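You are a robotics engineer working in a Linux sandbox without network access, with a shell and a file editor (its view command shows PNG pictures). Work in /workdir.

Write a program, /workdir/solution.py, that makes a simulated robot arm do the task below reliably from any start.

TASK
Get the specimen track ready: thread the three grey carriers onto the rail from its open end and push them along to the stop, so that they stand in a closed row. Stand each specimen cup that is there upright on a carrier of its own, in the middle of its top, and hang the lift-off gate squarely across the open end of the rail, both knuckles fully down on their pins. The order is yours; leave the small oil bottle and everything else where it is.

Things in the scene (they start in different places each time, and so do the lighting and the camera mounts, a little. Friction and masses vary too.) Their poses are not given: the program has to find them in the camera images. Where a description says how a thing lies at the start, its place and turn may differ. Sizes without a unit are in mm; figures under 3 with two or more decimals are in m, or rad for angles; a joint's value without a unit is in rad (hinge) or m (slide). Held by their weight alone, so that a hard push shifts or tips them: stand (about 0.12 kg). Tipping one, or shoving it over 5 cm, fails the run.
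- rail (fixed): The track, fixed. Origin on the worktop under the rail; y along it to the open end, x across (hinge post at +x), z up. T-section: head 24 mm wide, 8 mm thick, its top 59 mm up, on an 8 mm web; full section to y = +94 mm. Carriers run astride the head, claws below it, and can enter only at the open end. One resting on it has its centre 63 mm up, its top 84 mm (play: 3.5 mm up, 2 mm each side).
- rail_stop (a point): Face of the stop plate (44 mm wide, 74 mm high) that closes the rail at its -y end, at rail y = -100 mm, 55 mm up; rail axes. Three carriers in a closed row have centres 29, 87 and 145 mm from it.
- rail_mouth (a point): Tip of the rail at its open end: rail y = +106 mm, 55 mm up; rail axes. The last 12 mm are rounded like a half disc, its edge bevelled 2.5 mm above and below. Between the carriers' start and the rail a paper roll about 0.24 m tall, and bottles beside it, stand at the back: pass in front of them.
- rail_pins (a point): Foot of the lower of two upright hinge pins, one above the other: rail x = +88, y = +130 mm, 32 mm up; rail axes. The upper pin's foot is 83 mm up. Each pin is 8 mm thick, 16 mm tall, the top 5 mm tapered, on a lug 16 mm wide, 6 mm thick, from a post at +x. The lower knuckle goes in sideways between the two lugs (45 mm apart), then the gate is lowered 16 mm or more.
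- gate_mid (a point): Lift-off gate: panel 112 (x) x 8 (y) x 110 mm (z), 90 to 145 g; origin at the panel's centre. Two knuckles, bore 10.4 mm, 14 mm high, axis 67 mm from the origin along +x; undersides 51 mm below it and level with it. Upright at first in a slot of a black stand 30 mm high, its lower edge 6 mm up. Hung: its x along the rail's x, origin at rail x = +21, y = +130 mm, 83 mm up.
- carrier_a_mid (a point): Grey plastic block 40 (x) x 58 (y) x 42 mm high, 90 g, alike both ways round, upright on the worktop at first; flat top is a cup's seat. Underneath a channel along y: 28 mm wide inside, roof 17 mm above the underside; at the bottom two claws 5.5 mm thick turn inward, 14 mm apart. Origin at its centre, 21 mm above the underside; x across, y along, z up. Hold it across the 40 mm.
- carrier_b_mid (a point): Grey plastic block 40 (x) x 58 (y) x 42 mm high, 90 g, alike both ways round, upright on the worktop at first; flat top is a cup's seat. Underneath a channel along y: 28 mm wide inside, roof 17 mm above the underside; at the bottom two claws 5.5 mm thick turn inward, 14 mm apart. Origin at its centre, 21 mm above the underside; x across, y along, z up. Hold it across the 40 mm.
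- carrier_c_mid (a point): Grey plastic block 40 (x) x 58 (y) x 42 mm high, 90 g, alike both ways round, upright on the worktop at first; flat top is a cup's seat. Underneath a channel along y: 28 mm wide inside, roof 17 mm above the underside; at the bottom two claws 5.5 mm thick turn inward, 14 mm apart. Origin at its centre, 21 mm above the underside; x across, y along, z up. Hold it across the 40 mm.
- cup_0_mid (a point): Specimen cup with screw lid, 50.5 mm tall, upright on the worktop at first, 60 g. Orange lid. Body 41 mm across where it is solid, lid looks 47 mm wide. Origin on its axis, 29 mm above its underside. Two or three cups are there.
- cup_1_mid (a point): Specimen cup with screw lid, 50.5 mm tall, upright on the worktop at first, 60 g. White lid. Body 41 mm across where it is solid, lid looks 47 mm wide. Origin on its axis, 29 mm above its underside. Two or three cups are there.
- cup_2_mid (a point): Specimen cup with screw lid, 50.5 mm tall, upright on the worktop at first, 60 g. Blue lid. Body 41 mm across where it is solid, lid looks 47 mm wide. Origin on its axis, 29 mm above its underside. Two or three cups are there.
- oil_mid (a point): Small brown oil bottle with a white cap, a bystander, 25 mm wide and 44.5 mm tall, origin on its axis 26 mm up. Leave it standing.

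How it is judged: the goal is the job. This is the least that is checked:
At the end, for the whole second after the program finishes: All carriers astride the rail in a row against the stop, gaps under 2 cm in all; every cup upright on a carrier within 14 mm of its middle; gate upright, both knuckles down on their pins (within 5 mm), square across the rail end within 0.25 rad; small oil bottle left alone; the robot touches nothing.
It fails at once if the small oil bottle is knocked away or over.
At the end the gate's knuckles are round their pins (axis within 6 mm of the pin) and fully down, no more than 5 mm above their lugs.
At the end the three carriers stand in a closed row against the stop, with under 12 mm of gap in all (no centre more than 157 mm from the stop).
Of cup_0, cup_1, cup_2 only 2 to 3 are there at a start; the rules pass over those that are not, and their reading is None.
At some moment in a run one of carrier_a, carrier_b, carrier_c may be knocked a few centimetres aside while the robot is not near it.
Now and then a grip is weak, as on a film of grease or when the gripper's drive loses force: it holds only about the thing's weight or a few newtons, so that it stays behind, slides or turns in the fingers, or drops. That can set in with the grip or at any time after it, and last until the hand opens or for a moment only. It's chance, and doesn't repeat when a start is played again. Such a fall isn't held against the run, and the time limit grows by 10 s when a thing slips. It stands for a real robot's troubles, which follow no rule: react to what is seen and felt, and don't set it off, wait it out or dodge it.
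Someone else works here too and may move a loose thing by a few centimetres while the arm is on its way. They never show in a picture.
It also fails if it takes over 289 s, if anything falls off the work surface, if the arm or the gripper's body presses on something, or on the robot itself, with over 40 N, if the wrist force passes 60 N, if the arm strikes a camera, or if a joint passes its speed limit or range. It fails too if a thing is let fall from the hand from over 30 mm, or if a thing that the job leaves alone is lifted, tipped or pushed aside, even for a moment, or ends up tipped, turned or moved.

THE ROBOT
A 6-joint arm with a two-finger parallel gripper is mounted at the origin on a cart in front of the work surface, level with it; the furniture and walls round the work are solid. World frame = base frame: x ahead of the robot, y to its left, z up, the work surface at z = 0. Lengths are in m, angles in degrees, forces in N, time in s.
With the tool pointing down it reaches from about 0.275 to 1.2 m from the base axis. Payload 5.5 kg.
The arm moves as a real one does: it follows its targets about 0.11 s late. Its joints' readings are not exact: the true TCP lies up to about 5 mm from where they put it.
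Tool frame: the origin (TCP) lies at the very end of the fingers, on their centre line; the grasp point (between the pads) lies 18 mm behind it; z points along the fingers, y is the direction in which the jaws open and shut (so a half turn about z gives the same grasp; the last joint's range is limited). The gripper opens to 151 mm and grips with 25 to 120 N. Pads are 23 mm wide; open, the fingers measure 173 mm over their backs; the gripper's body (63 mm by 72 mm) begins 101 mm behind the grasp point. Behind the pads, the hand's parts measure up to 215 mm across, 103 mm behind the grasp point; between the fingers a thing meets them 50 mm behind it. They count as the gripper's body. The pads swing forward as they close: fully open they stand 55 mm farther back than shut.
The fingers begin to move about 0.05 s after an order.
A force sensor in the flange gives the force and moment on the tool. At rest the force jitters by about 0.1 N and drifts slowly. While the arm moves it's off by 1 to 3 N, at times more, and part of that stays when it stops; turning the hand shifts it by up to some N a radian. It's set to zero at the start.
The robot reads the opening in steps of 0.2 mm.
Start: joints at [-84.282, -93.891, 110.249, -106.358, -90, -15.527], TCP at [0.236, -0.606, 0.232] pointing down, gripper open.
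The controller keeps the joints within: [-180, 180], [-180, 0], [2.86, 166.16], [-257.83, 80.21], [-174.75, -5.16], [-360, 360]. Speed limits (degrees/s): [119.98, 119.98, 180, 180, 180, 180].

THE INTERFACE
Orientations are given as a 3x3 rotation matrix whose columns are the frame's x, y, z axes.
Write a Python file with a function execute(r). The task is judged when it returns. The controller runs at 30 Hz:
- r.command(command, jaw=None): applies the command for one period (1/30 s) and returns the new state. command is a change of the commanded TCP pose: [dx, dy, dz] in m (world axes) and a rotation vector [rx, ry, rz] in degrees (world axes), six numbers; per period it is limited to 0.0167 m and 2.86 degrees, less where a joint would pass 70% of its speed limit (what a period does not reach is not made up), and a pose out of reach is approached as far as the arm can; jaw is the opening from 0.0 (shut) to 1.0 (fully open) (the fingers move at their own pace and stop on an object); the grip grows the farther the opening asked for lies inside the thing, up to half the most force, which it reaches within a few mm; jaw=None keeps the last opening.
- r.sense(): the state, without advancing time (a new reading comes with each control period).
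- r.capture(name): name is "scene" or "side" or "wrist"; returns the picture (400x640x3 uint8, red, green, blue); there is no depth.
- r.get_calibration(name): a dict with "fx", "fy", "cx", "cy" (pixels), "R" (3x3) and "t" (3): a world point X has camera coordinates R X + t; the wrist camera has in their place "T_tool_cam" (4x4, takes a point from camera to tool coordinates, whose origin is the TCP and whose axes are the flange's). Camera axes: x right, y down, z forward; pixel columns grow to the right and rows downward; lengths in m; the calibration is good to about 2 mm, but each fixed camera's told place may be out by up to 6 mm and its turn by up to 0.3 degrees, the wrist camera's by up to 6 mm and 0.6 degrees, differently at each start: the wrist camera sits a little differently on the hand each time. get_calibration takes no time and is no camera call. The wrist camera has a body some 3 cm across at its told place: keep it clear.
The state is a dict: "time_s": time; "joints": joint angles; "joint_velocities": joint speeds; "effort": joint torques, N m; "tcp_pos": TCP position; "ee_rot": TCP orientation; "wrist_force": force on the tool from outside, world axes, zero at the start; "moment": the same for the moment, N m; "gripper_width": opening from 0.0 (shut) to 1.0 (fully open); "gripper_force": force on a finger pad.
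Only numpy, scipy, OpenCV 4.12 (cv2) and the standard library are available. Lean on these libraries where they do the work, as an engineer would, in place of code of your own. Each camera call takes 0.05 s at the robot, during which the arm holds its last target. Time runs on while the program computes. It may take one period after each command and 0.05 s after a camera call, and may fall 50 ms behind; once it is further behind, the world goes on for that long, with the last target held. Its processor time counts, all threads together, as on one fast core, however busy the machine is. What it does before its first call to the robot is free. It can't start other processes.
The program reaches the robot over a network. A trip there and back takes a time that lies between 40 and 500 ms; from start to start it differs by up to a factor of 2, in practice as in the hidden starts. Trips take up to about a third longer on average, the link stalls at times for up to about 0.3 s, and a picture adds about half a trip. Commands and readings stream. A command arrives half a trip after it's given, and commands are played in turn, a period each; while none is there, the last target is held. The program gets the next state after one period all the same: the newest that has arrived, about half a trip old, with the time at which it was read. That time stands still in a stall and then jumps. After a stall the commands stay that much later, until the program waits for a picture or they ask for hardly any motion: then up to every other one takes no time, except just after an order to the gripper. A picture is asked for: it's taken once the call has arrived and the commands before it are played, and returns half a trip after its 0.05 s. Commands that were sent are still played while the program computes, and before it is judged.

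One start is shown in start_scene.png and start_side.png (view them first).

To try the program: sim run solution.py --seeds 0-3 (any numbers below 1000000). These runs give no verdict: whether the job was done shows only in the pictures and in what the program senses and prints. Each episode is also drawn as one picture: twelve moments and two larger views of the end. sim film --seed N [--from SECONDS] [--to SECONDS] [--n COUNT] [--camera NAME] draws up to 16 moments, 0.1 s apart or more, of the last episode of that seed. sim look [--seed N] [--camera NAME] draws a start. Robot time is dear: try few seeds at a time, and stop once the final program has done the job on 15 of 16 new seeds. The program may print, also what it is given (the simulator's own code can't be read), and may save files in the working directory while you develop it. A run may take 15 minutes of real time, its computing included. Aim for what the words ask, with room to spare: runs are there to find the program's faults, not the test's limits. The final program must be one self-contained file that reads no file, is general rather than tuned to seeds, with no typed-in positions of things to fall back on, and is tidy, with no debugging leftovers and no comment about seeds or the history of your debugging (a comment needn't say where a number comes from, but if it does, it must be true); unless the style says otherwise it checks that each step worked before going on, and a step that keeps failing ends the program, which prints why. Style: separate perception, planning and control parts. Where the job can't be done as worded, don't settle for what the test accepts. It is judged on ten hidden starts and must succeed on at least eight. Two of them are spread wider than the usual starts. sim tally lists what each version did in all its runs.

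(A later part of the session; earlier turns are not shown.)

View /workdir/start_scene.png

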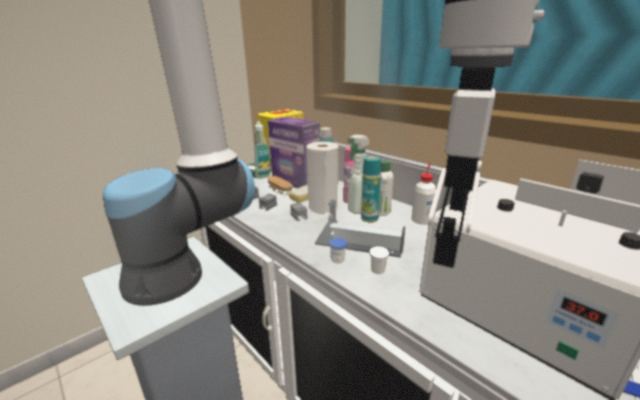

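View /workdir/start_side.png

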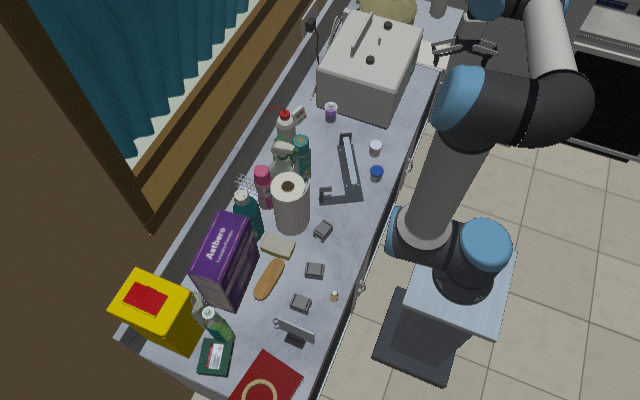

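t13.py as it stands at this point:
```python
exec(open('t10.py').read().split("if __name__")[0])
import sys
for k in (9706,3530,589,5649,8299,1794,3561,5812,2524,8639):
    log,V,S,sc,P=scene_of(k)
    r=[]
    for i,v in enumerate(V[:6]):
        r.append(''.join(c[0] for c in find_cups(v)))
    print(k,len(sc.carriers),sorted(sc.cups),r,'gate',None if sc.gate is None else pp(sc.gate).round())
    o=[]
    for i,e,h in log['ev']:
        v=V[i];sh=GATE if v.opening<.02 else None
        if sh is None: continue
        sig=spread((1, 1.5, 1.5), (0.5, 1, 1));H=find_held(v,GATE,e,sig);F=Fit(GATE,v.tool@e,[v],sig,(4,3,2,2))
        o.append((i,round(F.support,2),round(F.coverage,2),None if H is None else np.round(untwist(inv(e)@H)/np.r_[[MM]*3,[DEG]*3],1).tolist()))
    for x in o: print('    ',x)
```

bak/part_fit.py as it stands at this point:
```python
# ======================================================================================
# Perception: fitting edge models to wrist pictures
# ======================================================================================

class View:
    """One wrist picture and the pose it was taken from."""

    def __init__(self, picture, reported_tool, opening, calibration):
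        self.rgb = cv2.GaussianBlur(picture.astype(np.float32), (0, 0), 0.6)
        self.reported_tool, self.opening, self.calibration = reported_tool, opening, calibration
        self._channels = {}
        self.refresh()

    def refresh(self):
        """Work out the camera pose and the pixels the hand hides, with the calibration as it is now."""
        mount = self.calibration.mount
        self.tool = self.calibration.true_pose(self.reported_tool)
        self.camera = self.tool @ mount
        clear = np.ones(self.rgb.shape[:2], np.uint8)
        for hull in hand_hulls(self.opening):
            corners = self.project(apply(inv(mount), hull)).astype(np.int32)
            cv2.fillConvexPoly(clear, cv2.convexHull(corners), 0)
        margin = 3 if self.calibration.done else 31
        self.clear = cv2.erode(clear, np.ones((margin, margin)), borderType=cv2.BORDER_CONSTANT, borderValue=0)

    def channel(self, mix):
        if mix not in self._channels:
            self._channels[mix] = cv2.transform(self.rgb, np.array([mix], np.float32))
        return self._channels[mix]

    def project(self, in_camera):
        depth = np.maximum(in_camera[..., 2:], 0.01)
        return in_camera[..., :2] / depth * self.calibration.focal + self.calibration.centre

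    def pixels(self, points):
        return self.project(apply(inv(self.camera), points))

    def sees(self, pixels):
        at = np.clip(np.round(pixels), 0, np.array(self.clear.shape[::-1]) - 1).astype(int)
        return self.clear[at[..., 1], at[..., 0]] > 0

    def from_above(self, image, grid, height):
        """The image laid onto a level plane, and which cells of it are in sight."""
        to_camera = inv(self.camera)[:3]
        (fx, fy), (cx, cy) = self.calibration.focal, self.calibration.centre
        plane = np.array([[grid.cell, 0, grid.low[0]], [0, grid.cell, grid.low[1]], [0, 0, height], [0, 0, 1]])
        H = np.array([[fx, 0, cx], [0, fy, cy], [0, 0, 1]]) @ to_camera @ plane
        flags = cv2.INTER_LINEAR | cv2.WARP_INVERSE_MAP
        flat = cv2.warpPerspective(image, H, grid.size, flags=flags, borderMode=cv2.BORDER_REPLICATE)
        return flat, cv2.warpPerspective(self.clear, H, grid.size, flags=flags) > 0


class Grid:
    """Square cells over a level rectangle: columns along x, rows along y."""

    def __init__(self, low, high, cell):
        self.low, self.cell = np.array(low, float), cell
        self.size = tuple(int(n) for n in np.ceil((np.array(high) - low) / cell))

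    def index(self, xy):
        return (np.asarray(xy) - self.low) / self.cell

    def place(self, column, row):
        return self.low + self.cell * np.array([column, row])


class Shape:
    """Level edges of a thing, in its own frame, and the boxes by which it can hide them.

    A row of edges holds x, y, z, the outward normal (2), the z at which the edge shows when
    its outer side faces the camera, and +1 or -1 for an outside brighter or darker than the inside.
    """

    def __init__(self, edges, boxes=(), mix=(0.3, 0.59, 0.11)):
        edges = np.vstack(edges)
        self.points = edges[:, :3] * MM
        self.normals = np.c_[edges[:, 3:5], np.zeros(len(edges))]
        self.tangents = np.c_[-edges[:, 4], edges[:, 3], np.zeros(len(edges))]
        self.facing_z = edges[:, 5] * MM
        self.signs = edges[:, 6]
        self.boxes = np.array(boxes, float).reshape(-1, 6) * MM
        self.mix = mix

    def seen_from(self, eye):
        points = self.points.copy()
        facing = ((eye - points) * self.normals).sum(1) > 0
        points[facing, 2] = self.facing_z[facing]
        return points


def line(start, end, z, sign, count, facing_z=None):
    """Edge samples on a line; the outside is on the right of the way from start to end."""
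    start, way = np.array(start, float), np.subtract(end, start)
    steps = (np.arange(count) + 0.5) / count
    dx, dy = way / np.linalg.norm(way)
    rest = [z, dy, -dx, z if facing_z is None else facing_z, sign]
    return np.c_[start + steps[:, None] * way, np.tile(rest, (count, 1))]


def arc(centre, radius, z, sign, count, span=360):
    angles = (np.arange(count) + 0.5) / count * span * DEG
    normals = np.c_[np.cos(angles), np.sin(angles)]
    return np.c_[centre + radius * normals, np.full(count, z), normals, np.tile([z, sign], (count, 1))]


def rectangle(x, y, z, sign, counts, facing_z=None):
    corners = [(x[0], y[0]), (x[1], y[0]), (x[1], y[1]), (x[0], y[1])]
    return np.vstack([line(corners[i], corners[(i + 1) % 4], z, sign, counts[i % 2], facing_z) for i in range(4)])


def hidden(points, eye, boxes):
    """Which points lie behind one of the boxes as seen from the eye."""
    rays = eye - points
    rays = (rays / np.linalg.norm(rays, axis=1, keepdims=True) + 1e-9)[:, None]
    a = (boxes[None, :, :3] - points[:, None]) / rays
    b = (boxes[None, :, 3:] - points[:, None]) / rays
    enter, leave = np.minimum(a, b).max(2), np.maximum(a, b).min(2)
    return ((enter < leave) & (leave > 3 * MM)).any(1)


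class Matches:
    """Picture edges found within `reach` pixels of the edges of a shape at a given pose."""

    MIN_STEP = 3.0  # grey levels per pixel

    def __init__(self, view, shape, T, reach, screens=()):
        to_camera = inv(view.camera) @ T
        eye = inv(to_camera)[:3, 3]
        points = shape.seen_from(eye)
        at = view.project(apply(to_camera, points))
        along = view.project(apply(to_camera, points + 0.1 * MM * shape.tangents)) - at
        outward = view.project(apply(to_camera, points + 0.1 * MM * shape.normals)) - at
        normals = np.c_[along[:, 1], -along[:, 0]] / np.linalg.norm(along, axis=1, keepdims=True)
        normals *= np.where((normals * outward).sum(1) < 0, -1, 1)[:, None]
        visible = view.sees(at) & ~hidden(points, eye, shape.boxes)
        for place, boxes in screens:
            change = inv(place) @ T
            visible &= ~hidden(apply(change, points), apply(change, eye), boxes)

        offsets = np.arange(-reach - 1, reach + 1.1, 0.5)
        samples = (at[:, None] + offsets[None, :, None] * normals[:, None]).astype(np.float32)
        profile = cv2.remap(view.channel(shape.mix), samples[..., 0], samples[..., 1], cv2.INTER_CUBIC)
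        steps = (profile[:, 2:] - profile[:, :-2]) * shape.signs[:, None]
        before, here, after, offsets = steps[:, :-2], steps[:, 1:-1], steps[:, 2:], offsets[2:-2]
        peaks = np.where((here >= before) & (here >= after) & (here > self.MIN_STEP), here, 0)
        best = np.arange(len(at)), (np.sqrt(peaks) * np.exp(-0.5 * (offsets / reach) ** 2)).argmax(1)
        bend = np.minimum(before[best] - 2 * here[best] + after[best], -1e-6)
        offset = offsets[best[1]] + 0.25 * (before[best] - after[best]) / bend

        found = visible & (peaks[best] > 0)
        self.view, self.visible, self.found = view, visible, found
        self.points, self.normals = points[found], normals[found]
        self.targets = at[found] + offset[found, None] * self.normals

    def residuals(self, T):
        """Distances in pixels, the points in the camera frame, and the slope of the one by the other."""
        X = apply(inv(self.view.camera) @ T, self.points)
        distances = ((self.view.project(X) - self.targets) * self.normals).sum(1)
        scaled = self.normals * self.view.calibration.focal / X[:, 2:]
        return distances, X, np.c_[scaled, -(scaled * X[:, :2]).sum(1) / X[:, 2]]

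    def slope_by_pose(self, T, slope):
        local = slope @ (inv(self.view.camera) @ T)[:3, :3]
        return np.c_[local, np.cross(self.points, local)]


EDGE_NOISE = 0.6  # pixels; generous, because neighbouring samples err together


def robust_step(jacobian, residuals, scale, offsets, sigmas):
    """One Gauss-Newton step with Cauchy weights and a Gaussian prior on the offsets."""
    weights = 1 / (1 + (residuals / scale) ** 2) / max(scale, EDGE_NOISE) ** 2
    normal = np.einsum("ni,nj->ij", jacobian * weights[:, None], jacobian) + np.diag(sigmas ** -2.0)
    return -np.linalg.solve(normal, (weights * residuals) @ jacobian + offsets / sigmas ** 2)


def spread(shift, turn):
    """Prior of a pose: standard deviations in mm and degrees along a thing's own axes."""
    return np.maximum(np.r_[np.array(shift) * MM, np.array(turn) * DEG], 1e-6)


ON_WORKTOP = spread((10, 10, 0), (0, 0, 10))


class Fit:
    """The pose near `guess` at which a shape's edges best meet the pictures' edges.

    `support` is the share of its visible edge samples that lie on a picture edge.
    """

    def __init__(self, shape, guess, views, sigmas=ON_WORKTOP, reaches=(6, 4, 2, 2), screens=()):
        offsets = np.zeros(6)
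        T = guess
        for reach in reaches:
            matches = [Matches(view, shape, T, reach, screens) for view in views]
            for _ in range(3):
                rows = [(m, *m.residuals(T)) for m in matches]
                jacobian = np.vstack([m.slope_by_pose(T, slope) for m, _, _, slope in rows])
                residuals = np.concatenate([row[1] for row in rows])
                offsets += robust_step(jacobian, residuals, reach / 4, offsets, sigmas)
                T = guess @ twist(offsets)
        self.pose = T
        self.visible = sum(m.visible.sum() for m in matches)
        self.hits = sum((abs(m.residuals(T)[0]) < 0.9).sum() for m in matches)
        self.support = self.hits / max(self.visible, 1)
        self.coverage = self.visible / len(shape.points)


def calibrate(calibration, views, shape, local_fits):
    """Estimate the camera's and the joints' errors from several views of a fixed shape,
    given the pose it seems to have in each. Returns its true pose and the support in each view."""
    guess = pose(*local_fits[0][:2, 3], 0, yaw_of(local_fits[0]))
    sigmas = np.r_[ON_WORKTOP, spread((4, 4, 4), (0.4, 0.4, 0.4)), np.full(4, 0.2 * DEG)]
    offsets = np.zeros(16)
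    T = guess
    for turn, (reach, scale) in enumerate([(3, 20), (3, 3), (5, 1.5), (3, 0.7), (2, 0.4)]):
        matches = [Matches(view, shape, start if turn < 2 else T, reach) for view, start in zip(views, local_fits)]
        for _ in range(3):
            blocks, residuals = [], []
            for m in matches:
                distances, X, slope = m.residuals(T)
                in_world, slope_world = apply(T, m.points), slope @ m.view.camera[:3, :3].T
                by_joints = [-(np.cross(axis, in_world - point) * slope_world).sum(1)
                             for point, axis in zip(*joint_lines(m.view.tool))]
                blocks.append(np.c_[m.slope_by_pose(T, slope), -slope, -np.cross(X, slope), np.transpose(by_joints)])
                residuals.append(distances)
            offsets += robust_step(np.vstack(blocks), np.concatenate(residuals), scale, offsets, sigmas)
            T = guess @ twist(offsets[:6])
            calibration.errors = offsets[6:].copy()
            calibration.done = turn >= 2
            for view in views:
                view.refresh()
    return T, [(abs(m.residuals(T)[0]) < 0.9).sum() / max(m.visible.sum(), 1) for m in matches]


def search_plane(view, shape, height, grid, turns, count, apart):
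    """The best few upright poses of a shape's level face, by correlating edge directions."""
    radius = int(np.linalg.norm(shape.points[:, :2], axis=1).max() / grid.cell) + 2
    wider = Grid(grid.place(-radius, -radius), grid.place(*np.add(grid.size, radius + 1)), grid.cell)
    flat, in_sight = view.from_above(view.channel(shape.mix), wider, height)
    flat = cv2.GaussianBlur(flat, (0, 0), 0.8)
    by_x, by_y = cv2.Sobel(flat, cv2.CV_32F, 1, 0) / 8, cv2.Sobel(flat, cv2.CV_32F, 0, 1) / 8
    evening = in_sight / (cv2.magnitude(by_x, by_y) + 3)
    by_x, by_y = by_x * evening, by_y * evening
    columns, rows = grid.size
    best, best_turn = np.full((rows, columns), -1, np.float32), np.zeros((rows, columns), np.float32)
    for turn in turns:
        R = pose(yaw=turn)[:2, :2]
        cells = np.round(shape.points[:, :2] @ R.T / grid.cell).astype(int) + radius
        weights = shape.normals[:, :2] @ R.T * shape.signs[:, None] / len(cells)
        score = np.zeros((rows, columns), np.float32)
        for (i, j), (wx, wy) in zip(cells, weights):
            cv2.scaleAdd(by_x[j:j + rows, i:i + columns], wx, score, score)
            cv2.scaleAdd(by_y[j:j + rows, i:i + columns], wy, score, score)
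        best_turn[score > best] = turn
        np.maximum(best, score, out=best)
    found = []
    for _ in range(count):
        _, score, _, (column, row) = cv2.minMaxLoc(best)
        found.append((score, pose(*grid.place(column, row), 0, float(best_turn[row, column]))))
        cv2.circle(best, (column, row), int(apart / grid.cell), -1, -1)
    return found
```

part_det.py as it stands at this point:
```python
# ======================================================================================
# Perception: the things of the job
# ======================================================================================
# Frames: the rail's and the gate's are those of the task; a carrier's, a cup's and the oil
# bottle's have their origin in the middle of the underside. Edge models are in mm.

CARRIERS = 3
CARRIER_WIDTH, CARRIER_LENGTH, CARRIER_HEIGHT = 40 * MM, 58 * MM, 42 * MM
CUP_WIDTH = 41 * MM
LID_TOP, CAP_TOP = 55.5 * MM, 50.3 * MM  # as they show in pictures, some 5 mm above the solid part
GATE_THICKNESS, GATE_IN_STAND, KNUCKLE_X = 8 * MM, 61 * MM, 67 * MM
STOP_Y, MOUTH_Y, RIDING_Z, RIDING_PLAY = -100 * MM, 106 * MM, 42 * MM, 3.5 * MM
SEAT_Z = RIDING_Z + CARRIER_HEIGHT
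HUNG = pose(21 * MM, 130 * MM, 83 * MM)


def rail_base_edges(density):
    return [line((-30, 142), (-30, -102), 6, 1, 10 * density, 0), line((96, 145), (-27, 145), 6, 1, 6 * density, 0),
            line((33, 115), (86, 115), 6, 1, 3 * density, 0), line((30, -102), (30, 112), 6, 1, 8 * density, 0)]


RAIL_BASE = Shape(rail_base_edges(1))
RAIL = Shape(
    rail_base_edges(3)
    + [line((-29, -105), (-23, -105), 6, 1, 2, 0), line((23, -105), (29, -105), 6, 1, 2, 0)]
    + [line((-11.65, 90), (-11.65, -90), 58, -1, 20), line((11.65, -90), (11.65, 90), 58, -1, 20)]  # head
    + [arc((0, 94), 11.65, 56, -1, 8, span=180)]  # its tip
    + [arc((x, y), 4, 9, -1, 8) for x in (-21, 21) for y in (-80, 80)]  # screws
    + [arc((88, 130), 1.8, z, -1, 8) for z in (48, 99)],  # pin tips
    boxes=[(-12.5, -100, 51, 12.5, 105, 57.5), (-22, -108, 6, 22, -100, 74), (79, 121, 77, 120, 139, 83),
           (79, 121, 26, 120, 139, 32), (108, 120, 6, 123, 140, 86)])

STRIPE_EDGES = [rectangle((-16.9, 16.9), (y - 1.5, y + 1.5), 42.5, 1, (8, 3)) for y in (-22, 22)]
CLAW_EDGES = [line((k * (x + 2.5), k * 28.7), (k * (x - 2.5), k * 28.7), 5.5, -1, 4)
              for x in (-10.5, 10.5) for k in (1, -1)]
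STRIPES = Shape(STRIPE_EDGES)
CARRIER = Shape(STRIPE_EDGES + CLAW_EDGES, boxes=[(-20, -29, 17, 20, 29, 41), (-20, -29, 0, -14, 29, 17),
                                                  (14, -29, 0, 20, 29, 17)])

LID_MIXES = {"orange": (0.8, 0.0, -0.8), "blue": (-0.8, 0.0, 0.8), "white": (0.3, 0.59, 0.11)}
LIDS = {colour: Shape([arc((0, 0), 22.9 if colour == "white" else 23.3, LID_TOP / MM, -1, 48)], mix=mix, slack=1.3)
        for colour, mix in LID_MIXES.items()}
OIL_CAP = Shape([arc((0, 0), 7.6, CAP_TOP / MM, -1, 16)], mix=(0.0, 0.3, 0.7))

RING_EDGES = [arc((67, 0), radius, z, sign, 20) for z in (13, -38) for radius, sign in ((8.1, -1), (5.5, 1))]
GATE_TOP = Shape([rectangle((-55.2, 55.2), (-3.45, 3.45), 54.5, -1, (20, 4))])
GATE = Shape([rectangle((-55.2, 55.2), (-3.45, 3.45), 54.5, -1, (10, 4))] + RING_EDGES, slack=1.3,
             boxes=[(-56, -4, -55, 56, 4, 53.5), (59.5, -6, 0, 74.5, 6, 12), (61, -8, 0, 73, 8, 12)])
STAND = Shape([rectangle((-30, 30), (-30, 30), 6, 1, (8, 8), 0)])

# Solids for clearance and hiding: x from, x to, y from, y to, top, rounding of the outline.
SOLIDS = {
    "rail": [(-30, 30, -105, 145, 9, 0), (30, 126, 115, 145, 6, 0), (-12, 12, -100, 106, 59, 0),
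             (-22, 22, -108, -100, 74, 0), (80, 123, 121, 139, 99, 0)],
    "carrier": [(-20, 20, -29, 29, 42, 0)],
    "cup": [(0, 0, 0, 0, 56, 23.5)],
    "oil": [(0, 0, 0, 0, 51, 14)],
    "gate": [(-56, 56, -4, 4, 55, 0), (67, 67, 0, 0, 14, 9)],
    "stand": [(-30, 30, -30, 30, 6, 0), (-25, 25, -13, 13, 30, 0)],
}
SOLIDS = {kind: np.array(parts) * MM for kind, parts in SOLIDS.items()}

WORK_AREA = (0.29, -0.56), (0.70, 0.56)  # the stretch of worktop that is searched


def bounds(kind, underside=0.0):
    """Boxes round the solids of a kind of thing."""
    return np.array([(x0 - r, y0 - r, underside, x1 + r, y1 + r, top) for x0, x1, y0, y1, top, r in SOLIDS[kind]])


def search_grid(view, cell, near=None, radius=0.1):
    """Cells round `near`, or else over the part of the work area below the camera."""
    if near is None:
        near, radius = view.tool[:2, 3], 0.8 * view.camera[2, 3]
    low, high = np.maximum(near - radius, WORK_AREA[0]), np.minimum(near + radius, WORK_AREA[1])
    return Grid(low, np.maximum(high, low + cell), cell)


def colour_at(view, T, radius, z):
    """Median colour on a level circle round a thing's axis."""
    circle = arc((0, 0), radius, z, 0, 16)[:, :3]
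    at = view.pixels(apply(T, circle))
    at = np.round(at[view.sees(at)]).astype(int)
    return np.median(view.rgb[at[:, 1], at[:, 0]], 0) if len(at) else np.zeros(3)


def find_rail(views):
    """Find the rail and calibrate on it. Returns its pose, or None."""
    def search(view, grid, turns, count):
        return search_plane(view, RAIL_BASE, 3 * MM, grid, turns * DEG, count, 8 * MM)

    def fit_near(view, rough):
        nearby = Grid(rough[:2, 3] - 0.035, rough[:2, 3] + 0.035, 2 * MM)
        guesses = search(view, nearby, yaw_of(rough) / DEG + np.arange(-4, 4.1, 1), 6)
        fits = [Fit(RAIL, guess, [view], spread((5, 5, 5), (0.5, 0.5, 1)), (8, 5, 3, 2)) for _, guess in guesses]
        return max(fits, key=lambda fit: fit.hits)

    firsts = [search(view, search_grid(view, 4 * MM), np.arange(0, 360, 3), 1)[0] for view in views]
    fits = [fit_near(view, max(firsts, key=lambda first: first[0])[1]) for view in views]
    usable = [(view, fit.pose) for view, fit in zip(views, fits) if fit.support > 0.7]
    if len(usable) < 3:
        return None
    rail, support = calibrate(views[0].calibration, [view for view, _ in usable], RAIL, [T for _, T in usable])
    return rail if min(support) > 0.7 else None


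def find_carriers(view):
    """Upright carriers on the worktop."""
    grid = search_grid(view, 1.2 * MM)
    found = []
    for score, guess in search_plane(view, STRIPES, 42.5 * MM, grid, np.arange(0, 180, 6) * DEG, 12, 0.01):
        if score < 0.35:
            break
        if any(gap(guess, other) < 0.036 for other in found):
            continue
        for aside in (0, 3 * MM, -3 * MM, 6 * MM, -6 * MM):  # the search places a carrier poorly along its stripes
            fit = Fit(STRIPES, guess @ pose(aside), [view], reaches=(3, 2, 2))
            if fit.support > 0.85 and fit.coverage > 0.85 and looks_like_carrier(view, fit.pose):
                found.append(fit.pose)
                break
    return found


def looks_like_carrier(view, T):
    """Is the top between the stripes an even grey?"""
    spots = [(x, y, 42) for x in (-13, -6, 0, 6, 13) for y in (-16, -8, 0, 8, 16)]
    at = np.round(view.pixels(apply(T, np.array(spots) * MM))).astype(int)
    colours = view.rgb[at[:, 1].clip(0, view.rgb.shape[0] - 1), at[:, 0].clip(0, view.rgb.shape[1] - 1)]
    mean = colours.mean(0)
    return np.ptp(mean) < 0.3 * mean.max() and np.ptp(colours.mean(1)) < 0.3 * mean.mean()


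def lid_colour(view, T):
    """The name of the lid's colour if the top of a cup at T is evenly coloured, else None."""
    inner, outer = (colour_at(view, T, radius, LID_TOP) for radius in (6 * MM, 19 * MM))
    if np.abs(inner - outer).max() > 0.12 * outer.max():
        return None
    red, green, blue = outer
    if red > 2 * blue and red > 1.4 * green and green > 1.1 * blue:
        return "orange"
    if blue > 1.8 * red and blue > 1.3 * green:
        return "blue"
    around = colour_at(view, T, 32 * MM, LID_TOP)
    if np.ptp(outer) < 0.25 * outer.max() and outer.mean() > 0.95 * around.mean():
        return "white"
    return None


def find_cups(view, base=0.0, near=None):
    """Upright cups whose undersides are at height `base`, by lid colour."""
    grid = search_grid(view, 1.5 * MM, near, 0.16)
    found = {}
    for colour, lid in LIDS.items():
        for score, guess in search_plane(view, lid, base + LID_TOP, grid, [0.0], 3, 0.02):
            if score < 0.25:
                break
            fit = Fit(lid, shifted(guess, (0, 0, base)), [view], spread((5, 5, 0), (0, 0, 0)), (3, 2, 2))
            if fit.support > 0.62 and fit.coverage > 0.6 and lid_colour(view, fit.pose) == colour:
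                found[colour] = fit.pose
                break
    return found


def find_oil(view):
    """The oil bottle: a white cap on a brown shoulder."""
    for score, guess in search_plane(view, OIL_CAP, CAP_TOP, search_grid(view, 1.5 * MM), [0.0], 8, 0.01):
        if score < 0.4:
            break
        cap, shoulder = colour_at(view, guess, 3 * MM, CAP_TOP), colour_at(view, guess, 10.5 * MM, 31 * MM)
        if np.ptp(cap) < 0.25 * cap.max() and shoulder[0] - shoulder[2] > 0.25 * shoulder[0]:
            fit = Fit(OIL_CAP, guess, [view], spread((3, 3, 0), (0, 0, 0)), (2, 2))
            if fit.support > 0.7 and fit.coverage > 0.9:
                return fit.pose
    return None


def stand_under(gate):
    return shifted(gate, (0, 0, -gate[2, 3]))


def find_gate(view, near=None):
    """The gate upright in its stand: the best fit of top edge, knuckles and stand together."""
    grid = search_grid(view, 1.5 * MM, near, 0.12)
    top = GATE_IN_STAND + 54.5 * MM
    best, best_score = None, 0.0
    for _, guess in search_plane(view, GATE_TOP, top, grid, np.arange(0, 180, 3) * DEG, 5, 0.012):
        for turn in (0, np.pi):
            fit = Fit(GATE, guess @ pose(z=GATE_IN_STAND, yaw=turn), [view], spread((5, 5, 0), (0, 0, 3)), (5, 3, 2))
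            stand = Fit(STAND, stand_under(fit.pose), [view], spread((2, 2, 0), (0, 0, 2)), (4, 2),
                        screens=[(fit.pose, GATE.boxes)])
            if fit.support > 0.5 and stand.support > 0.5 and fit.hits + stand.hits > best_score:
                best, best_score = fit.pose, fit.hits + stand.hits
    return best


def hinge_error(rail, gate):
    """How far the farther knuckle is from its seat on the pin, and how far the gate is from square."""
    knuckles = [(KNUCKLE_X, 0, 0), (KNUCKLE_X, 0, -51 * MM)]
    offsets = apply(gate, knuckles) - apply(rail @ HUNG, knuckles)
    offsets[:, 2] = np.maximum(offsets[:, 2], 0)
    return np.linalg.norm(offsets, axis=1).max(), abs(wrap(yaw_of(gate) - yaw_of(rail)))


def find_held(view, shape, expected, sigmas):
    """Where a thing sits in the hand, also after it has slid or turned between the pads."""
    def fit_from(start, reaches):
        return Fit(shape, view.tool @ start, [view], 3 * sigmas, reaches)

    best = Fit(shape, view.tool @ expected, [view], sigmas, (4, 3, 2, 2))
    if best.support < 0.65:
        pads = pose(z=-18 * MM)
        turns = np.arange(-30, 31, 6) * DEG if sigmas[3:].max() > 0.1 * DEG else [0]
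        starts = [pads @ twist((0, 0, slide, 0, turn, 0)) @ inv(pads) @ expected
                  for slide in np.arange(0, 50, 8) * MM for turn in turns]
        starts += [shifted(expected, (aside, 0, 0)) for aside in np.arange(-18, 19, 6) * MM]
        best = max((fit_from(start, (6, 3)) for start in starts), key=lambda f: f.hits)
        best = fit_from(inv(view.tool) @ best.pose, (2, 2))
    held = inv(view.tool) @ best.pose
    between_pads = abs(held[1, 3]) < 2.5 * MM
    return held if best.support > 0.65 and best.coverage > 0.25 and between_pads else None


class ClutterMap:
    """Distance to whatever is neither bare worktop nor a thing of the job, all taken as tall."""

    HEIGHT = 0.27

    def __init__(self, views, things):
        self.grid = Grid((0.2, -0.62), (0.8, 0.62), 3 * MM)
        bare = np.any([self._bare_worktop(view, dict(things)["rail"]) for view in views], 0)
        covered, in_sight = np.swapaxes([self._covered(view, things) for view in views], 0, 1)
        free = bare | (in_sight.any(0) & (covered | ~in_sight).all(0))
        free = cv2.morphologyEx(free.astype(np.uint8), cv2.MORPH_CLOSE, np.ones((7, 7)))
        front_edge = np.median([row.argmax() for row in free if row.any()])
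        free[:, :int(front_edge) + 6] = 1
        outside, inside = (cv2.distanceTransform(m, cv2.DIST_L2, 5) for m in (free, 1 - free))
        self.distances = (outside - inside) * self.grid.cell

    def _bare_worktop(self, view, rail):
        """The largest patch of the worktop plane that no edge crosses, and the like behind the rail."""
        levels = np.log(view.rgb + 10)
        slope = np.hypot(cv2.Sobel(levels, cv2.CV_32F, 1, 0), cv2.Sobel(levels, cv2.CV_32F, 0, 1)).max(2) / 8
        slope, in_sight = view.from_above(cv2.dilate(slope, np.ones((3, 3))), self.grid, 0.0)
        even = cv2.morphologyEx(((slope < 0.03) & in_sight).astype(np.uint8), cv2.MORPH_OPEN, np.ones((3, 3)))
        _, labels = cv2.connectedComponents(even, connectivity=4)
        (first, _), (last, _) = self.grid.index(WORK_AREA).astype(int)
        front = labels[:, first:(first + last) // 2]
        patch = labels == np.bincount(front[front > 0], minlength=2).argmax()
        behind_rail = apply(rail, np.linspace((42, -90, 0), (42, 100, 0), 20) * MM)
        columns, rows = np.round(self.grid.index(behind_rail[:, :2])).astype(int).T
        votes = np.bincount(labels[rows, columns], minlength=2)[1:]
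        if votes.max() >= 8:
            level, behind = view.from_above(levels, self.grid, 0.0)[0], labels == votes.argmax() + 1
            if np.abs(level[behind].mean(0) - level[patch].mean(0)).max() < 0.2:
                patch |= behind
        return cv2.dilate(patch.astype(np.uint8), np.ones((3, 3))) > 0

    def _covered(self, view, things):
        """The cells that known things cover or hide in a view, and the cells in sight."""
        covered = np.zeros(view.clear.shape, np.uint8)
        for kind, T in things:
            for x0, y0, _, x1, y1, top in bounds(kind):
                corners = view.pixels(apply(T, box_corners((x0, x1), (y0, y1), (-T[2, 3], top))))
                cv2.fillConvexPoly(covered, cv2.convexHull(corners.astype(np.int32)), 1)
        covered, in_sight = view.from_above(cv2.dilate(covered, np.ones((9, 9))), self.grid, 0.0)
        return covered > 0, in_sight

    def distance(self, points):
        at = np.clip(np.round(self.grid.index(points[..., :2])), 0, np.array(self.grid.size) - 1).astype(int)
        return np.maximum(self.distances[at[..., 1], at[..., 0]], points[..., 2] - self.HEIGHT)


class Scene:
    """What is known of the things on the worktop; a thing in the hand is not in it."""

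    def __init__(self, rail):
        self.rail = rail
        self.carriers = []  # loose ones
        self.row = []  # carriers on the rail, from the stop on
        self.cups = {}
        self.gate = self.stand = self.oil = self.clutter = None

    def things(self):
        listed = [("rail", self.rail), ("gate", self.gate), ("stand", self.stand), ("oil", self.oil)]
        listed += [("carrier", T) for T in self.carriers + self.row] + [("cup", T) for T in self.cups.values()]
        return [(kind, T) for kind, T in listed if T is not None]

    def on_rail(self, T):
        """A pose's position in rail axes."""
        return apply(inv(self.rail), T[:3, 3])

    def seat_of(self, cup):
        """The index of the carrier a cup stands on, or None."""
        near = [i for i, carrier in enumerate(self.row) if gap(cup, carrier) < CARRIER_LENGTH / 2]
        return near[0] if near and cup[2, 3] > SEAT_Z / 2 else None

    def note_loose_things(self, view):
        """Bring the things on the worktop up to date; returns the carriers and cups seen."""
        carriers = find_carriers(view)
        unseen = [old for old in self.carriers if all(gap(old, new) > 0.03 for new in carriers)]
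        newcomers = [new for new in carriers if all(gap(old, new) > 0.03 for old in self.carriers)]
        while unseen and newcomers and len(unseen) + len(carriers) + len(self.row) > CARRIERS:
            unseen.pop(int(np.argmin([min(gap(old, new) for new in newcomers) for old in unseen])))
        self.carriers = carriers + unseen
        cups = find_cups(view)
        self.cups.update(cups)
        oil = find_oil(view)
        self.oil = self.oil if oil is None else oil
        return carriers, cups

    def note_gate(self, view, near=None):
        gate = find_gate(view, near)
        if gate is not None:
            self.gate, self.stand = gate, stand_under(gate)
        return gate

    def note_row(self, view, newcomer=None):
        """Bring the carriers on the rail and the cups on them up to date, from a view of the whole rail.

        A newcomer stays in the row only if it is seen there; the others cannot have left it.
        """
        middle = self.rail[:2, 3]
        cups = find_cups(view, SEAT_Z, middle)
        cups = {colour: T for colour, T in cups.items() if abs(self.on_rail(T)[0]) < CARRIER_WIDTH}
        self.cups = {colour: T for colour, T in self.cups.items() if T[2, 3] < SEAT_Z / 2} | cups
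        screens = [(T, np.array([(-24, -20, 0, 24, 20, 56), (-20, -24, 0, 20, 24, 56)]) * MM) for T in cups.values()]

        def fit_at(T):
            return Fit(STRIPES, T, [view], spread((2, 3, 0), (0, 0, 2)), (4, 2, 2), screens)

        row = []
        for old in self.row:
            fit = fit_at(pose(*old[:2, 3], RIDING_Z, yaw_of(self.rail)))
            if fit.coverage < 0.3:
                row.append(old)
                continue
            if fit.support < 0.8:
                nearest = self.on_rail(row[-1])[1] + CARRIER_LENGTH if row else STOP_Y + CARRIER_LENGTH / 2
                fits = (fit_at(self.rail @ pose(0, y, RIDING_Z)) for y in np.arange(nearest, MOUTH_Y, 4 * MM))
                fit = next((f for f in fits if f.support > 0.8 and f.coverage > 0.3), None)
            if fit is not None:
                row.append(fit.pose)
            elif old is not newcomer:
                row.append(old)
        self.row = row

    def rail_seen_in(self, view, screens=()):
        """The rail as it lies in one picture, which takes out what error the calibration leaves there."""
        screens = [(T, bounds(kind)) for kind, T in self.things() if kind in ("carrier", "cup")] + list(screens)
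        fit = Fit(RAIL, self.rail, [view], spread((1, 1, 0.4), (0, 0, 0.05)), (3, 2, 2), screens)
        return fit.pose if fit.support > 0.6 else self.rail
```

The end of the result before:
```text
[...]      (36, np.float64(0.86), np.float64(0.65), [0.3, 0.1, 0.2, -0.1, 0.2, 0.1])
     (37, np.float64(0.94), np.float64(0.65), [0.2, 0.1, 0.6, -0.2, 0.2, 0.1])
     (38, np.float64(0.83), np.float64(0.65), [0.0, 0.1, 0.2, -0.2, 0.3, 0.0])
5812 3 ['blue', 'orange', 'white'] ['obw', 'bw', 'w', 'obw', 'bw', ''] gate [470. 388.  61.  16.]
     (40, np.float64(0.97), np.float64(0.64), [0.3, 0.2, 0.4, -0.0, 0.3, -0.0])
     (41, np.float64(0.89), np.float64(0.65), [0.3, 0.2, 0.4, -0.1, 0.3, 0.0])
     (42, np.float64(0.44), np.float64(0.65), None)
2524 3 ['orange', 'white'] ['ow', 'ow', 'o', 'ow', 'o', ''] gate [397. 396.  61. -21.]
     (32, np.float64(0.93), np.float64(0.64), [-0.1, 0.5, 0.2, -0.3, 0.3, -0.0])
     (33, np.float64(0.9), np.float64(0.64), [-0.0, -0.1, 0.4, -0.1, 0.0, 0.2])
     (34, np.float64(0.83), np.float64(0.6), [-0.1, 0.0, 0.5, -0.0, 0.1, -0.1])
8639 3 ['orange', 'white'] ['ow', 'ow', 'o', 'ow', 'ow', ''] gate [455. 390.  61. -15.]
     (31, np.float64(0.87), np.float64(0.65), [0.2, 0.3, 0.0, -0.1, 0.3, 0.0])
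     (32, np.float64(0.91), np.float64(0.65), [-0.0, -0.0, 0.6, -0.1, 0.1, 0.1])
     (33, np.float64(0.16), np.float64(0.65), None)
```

```bash
cd /workdir && cat > t14.py <<'E'
exec(open('lib.py').read())
out=[]
for k,ids,xy in ((6560,(28,30),(.47,-.24)),(6745,(29,31),(.43,-.35)),(6079,(27,29),(.36,-.30))):
    log,V,S=loadrun(k);col=[]
    for i in ids:
        v=V[i];print(k,i,pp(v.tool),v.camera[:3,3])
        col.append(ortho(v,pose(*xy),.0205,(-.07,.07,-.07,.07),.0003,.07))
    out.append(np.vstack(col))
cv2.imwrite('m1.png',np.hstack(out))
for k in (9706,3530,589,5649,8299,1794,3561,5812):
    log,V,S=loadrun(k);print([pp(o).round() for o in map(find_oil,V[:6]) if o is not None][:1])
print(V[0].calibration.mount)
E
python3 t14.py
```

View /workdir/m1.png

```text
6560 28 [ 464.32 -326.82  239.99  -59.99] [ 0.52 -0.41  0.47]
6560 30 [ 449.97 -330.    280.01 -159.99] [ 0.35 -0.37  0.51]
6745 29 [ 480.53 -372.26  240.01  -30.  ] [ 0.57 -0.42  0.46]
6745 31 [ 449.97 -329.99  280.   -160.  ] [ 0.35 -0.37  0.5 ]
6079 27 [ 451.53 -322.    240.    -40.8 ] [ 0.53 -0.38  0.46]
6079 29 [ 449.97 -329.99  280.   -160.  ] [ 0.36 -0.37  0.5 ]
[array([352., 140.,  -0.,   0.])]
[array([370., 185.,  -0.,  -0.])]
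[array([362., 146.,   0.,   0.])]
[array([373., 131.,   0.,  -0.])]
[array([351., 193.,  -0.,  -0.])]
[array([353., 106.,   0.,  -0.])]
[array([360., 174.,  -0.,   0.])]
[array([367., 256.,  -0.,   0.])]
[[-0.   -0.93 -0.36  0.1 ]
 [ 1.    0.   -0.01 -0.  ]
 [ 0.01 -0.36  0.93 -0.23]
 [ 0.    0.    0.    1.  ]]
```

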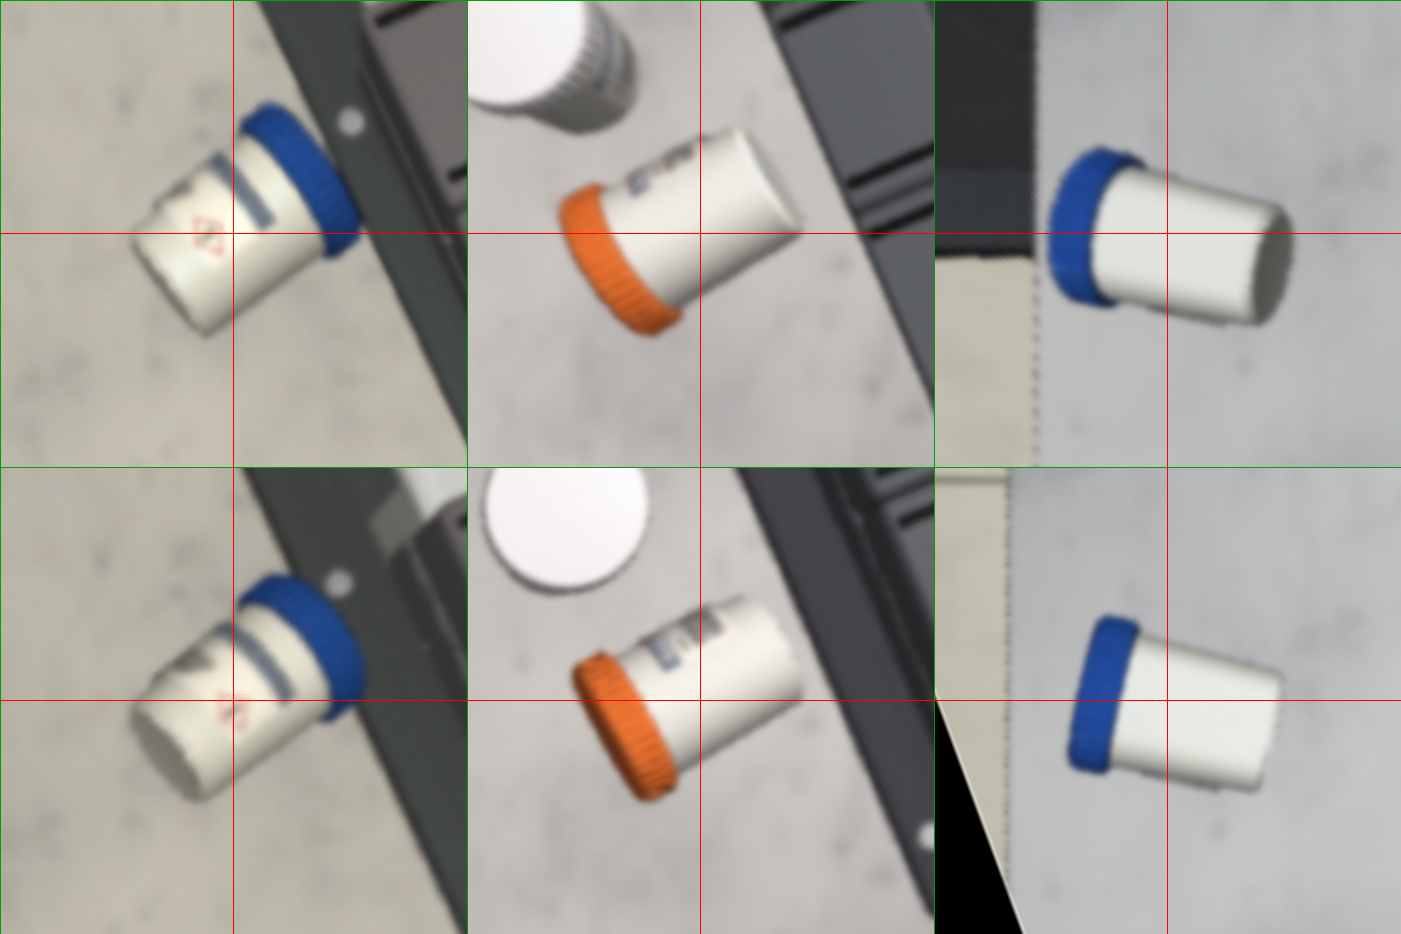

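```bash
cd /workdir && cat > ed.py <<'E'
def sub(f,a,b):
    s=open(f).read();assert s.count(a)==1,(f,a,s.count(a));open(f,'w').write(s.replace(a,b))
E
python3 - <<'E'
from ed import sub
# ---- unsigned edges
sub('part_fit.py','''and +1 or -1 for an outside brighter or darker than the inside.
''','''and +1, -1 or 0 for an outside that is brighter, darker, or either.
''')
sub('part_fit.py','''        steps = (profile[:, 2:] - profile[:, :-2]) * shape.signs[:, None]
''','''        steps = profile[:, 2:] - profile[:, :-2]
        steps = steps * shape.signs[:, None] if shape.signs.any() else abs(steps)
''')
sub('part_fit.py','''    by_x, by_y = cv2.Sobel(flat, cv2.CV_32F, 1, 0) / 8, cv2.Sobel(flat, cv2.CV_32F, 0, 1) / 8
    evening = in_sight / (cv2.magnitude(by_x, by_y) + 3)
    by_x, by_y = by_x * evening, by_y * evening
''','''    slope, direction = cv2.cartToPolar(cv2.Sobel(flat, cv2.CV_32F, 1, 0) / 8, cv2.Sobel(flat, cv2.CV_32F, 0, 1) / 8)
    fold = 1 if shape.signs.any() else 2  # doubled, opposite directions are the same
    by_x, by_y = cv2.polarToCart(in_sight * slope / (slope + 3), fold * direction)
    normals = np.arctan2(shape.normals[:, 1], shape.normals[:, 0]) + np.pi * (shape.signs < 0)
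''')
sub('part_fit.py','''        weights = shape.normals[:, :2] @ R.T * shape.signs[:, None] / len(cells)
''','''        weights = np.c_[np.cos(fold * (normals + turn)), np.sin(fold * (normals + turn))] / len(cells)
''')
# ---- fallen cup model
sub('part_det.py','''bottle's have their origin in the middle of the underside. Edge models are in mm.''','''bottle's have their origin in the middle of the underside, and a fallen cup's x points to its lid.
# Edge models are in mm.''')
sub('part_det.py','''OIL_CAP = Shape(''','''OIL_CAP = Shape(''')
sub('part_det.py','''
RING_EDGES = ''','''
RING_EDGES = ''')
sub('part_det.py','''RAIL_BASE = Shape(rail_base_edges(1))''','''def lying_rim(x, radius, outward):
    """The upper part of a circle round a fallen cup's axis."""
    angles = np.linspace(-50, 50, 9) * DEG
    return np.array([(x, radius * np.sin(a), z, outward, 0, z, 0) for a, z in zip(angles, 20.5 + radius * np.cos(angles))])


RAIL_BASE = Shape(rail_base_edges(1))''')
sub('part_det.py','''OIL_CAP = Shape(''','''FALLEN_CUP = Shape([line((-23, -18.4), (18, -20.6), 20.5, 0, 10), line((18, 20.6), (-23, 18.4), 20.5, 0, 10),
                    line((21, -23.3), (29, -23.3), 20.5, 0, 4), line((29, 23.3), (21, 23.3), 20.5, 0, 4),
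                    lying_rim(-25, 18, -1), lying_rim(20, 23.3, -1), lying_rim(30.5, 23, 1)], slack=1.3)
CUP_IN_FALLEN = np.array([[0, 0, 1, -25 * MM], [1, 0, 0, 0], [0, 1, 0, CUP_WIDTH / 2], [0, 0, 0, 1]])
OIL_CAP = Shape(''')
sub('part_det.py','''    "oil": [''','''    "fallen cup": [(-25, 30, -22, 22, 44, 0)],
    "oil": [''')
sub('part_det.py','''def lid_colour(view, T):
    """The name of the lid's colour if the top of a cup at T is evenly coloured, else None."""
    inner, outer = (colour_at(view, T, radius, LID_TOP) for radius in (6 * MM, 19 * MM))
    if np.abs(inner - outer).max() > 0.12 * outer.max():
        return None
    red, green, blue = outer
    if red > 2 * blue and red > 1.4 * green and green > 1.1 * blue:
        return "orange"
    if blue > 1.8 * red and blue > 1.3 * green:
        return "blue"
    around = colour_at(view, T, 32 * MM, LID_TOP)
    if np.ptp(outer) < 0.25 * outer.max() and outer.mean() > 0.95 * around.mean():
        return "white"
    return None
''','''def colour_name(colour, around):
    red, green, blue = colour
    if red > 2 * blue and red > 1.4 * green and green > 1.1 * blue:
        return "orange"
    if blue > 1.8 * red and blue > 1.3 * green:
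        return "blue"
    if np.ptp(colour) < 0.25 * colour.max() and colour.mean() > 0.95 * around.mean():
        return "white"
    return None


def lid_colour(view, T):
    """The name of the lid's colour if the top of a cup at T is evenly coloured, else None."""
    inner, outer, around = (colour_at(view, T, radius * MM, LID_TOP) for radius in (6, 19, 32))
    return colour_name(outer, around) if np.abs(inner - outer).max() <= 0.12 * outer.max() else None
''')
sub('part_det.py','''def find_oil(view):''','''def find_fallen_cups(view):
    """Cups lying on their side on the worktop, by lid colour."""
    grid = search_grid(view, 2 * MM)
    guesses = search_plane(view, FALLEN_CUP, 30 * MM, grid, np.arange(0, 360, 8) * DEG, 12, 0.01)
    fits = [Fit(FALLEN_CUP, guess @ pose(yaw=turn), [view], spread((5, 5, 0), (0, 0, 6)), (6, 4, 2))
            for _, guess in guesses for turn in (0, np.pi)]
    found = {}
    for fit in sorted(fits, key=lambda f: -f.hits):
        if fit.support > 0.7 and fit.coverage > 0.6 and all(gap(fit.pose, T) > 0.03 for T in found.values()):
            lid = colour_at(view, fit.pose @ pose(25 * MM), 2 * MM, 44 * MM)
            found.setdefault(colour_name(lid, 0.8 * colour_at(view, fit.pose, 45 * MM, 0.0)), fit.pose)
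    return found


def find_oil(view):''')
sub('part_det.py','''        self.cups = {}
''','''        self.cups, self.fallen = {}, {}  # by lid colour
        self.colours = set()  # of the cups that are there
''')
sub('part_det.py','''        return [(kind, T) for kind, T in listed if T is not None]
''','''        listed += [("fallen cup", T) for T in self.fallen.values()]
        return [(kind, T) for kind, T in listed if T is not None]

    def incomplete(self):
        cups_missing = len(self.colours) < 2 or self.colours - set(self.cups) - set(self.fallen)
        return len(self.carriers) + len(self.row) < CARRIERS or cups_missing or self.gate is None
''')
sub('part_det.py','''        self.cups.update(cups)
''','''        self.cups.update(cups)
        self.colours.update(cups)
        missing = self.colours - set(self.cups)
        fallen = self.fallen | (find_fallen_cups(view) if missing else {})
        self.fallen = {colour: T for colour, T in fallen.items() if colour in missing}
''')
E
cat > t14.py <<'E'
exec(open('lib.py').read())
out=[]
for k,ids,xy in ((6560,(28,30),(.47,-.24)),(6745,(29,31),(.43,-.35)),(6079,(27,29),(.36,-.30))):
    log,V,S=loadrun(k);col=[]
    for i in ids:
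        v=V[i];t=time.process_time();f=find_fallen_cups(v);t=time.process_time()-t
        print(k,i,round(t,2),{c:(pp(T).round(1),round(Fit(FALLEN_CUP,T,[v],reaches=(2,)).support,2)) for c,T in f.items()})
        u=(v.pixels(np.r_[xy,.02])*4).astype(int);im=cv2.copyMakeBorder(draw(v,[(FALLEN_CUP,T) for T in f.values()],4),200,200,200,200,0)
        col.append(im[u[1]:u[1]+400,u[0]:u[0]+400])
    out.append(np.vstack(col))
cv2.imwrite('m1.png',np.hstack(out))
for k in (3530,589,5812):
    log,V,S=loadrun(k)
    for i,v in enumerate(V):
        f=find_fallen_cups(v)
        if f: print('false',k,i,{c:(pp(T).round(1),round(Fit(FALLEN_CUP,T,[v],reaches=(2,)).support,2)) for c,T in f.items()})
E
python3 t14.py; python3 t13.py | grep -v "^   "
```

View /workdir/m1.png

```text
6560 28 0.11 {'blue': (array([ 469.8, -242. ,    0. ,   38.2]), np.float64(0.85)), 'white': (array([ 569.2, -257.9,   -0. ,  110.3]), np.float64(0.78))}
6560 30 0.11 {'blue': (array([ 468.4, -241.4,    0. ,   38.6]), np.float64(0.8)), 'white': (array([ 592. , -266.2,    0. ,  -62.1]), np.float64(0.71)), None: (array([ 563.4, -204.9,   -0. ,  110. ]), np.float64(0.75))}
6745 29 0.1 {'orange': (array([ 431. , -345.9,   -0. , -151.2]), np.float64(0.85)), None: (array([ 508.7, -367.2,   -0. ,  111.6]), np.float64(0.75))}
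6745 31 0.1 {'orange': (array([ 429.6, -345.6,    0. , -150.9]), np.float64(0.91)), 'white': (array([ 516.3, -315.2,    0. ,  -64.9]), np.float64(0.75))}
6079 27 0.1 {'blue': (array([ 367.2, -306.1,   -0. ,  165.7]), np.float64(0.8))}
6079 29 0.1 {'blue': (array([ 365.3, -305.3,    0. ,  164.5]), np.float64(0.82)), None: (array([ 539.7, -171.9,    0. ,  111.6]), np.float64(0.71))}
false 3530 4 {None: (array([ 460.5,   42.7,    0. , -138.1]), np.float64(0.78))}
false 3530 5 {None: (array([454.7, 263.5,   0. ,  19.3]), np.float64(0.71))}
false 3530 17 {None: (array([ 505.7, -270.2,    0. ,  127.6]), np.float64(0.75))}
false 589 4 {None: (array([468.8, 208.1,   0. , -84. ]), np.float64(0.69))}
false 589 5 {'white': (array([ 429.6,  301.5,    0. , -155.9]), np.float64(0.85)), None: (array([454.6, 136. ,   0. ,  85.9]), np.float64(0.71))}
false 589 21 {None: (array([ 480.8,  257.2,    0. , -166.5]), np.float64(0.76))}
false 589 25 {None: (array([ 434.4,   56.7,    0. , -106.3]), np.float64(0.73))}
false 589 35 {'white': (array([ 577.3, -284.4,   -0. ,  -49.5]), np.float64(0.75))}
false 5812 3 {None: (array([ 622.5, -430.6,   -0. ,  -24.2]), np.float64(0.67))}
false 5812 4 {None: (array([ 427.8,  -19.2,   -0. , -145.9]), np.float64(0.89))}
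false 5812 5 {None: (array([462.9, 272.3,  -0. , 110.3]), np.float64(0.84))}
false 5812 8 {'white': (array([429.7, -16.8,   0. ,  36.1]), np.float64(0.71))}
false 5812 18 {None: (array([509.2, 277. ,   0. , -90.9]), np.float64(0.85))}
false 5812 25 {'white': (array([ 569.7, -216.7,    0. ,  120. ]), np.float64(0.69))}
false 5812 27 {None: (array([ 569.6, -216.7,    0. ,  119.9]), np.float64(0.71))}
false 5812 35 {'white': (array([ 577.2, -286.6,   -0. ,  107.1]), np.float64(0.73))}
9706 3 ['blue', 'orange'] ['ob', 'ob', 'o', 'ob', 'o', ''] gate [459. 406.  61.  -7.]
3530 3 ['blue', 'orange', 'white'] ['ow', 'ob', 'o', 'obw', 'o', ''] gate [415. 364.  61.   5.]
589 3 ['blue', 'orange', 'white'] ['obw', 'obw', 'w', 'obw', 'w', ''] gate [426. 390.  61.  13.]
5649 3 ['orange', 'white'] ['ow', 'ow', 'o', 'ow', 'o', ''] gate [402. 338.  61. -11.]
8299 3 ['blue', 'orange'] ['ob', 'ob', 'b', 'ob', 'b', ''] gate [454. 398.  61.  -7.]
1794 3 ['blue', 'orange', 'white'] ['obw', 'obw', 'w', 'obw', 'w', ''] gate [439. 401.  61.   4.]
3561 3 ['orange', 'white'] ['ow', 'w', '', 'ow', 'w', ''] gate [435. 351.  61.  13.]
5812 3 ['blue', 'orange', 'white'] ['obw', 'bw', 'w', 'obw', 'bw', ''] gate [470. 388.  61.  16.]
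2524 3 ['orange', 'white'] ['ow', 'ow', 'o', 'ow', 'o', ''] gate [397. 396.  61. -21.]
8639 3 ['orange', 'white'] ['ow', 'ow', 'o', 'ow', 'ow', ''] gate [455. 390.  61. -15.]
```

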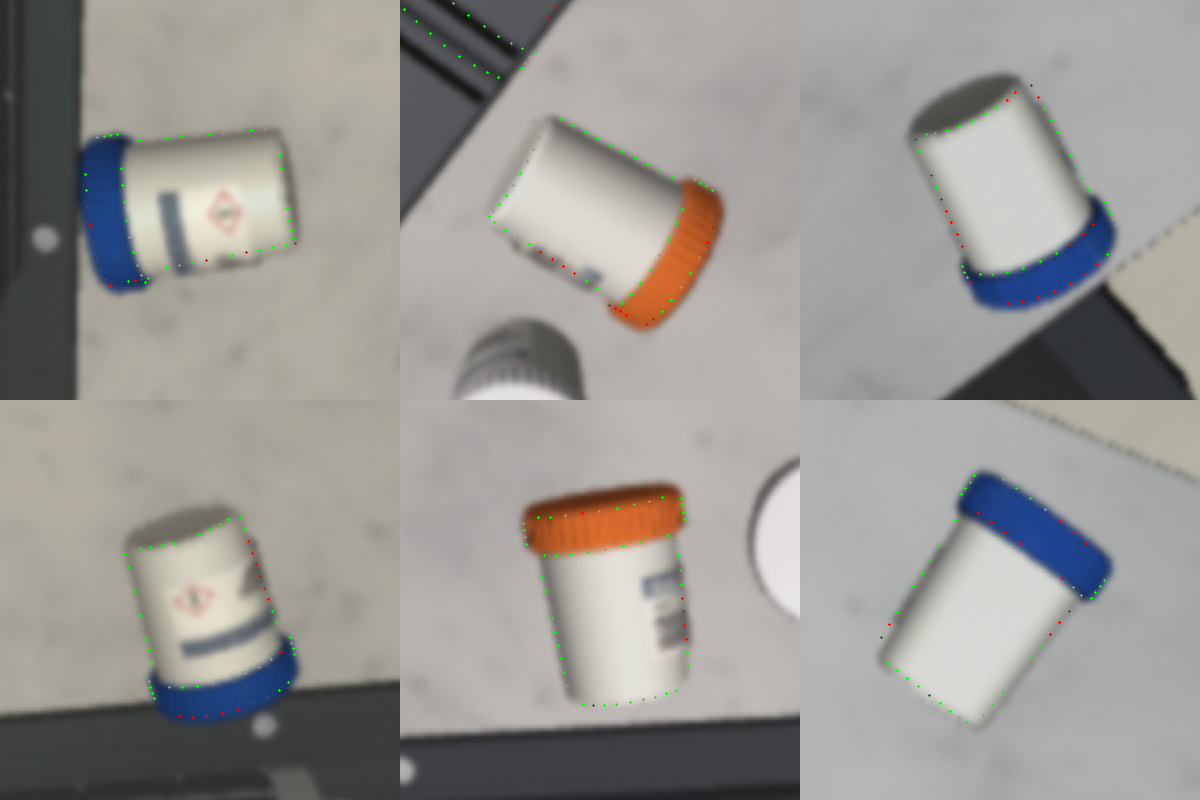

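```bash
cd /workdir && python3 - <<'E'
from ed import sub
sub('part_det.py','''line((-23, -18.4), (18, -20.6), 20.5, 0, 10), line((18, 20.6), (-23, 18.4), 20.5, 0, 10),
                    line((21, -23.3), (29, -23.3), 20.5, 0, 4), line((29, 23.3), (21, 23.3), 20.5, 0, 4),
                    lying_rim(-25, 18, -1), lying_rim(20, 23.3, -1), lying_rim(30.5, 23, 1)], slack=1.3)''',
'''line((-23, -18.7), (18, -21), 20.5, 0, 10), line((18, 21), (-23, 18.7), 20.5, 0, 10),
                    line((21, -23.6), (29, -23.6), 20.5, 0, 4), line((29, 23.6), (21, 23.6), 20.5, 0, 4),
                    lying_rim(-25, 18, -1), lying_rim(19.5, 23.3, -1), lying_rim(31.3, 23, 1)], slack=1.3)''')
sub('part_det.py','''        if fit.support > 0.7 and fit.coverage > 0.6 and all(gap(fit.pose, T) > 0.03 for T in found.values()):
            lid = colour_at(view, fit.pose @ pose(25 * MM), 2 * MM, 44 * MM)
            found.setdefault(colour_name(lid, 0.8 * colour_at(view, fit.pose, 45 * MM, 0.0)), fit.pose)
''','''        if fit.support < 0.68 or fit.coverage < 0.6 or any(gap(fit.pose, T) < 0.03 for T in found.values()):
            continue
        lid = colour_at(view, fit.pose @ pose(25 * MM), 2 * MM, 44 * MM)
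        body = colour_at(view, fit.pose, 8 * MM, 40 * MM)
        worktop = np.max([colour_at(view, fit.pose, radius * MM, 0.0) for radius in (50, 75, 100)], 0)
        if colour_name(body, 1.1 * worktop) == "white":
            found.setdefault(colour_name(lid, worktop), fit.pose)
''')
E
python3 t14.py
```

```text
6560 28 0.11 {'blue': (array([ 469.8, -241.7,    0. ,   38.5]), np.float64(0.89))}
6560 30 0.11 {'blue': (array([ 468.4, -241.2,    0. ,   38.8]), np.float64(0.84))}
6745 29 0.1 {'orange': (array([ 429.6, -345. ,    0. , -149.2]), np.float64(0.76))}
6745 31 0.11 {'orange': (array([ 429.5, -345.6,    0. , -150.9]), np.float64(0.98))}
6079 27 0.1 {'blue': (array([ 367.6, -305.1,    0. ,  166.4]), np.float64(1.0))}
6079 29 0.11 {'blue': (array([ 365.6, -305. ,   -0. ,  164.8]), np.float64(0.95))}
false 5812 5 {None: (array([670.6, 433.9,   0. ,  22. ]), np.float64(0.76))}
```

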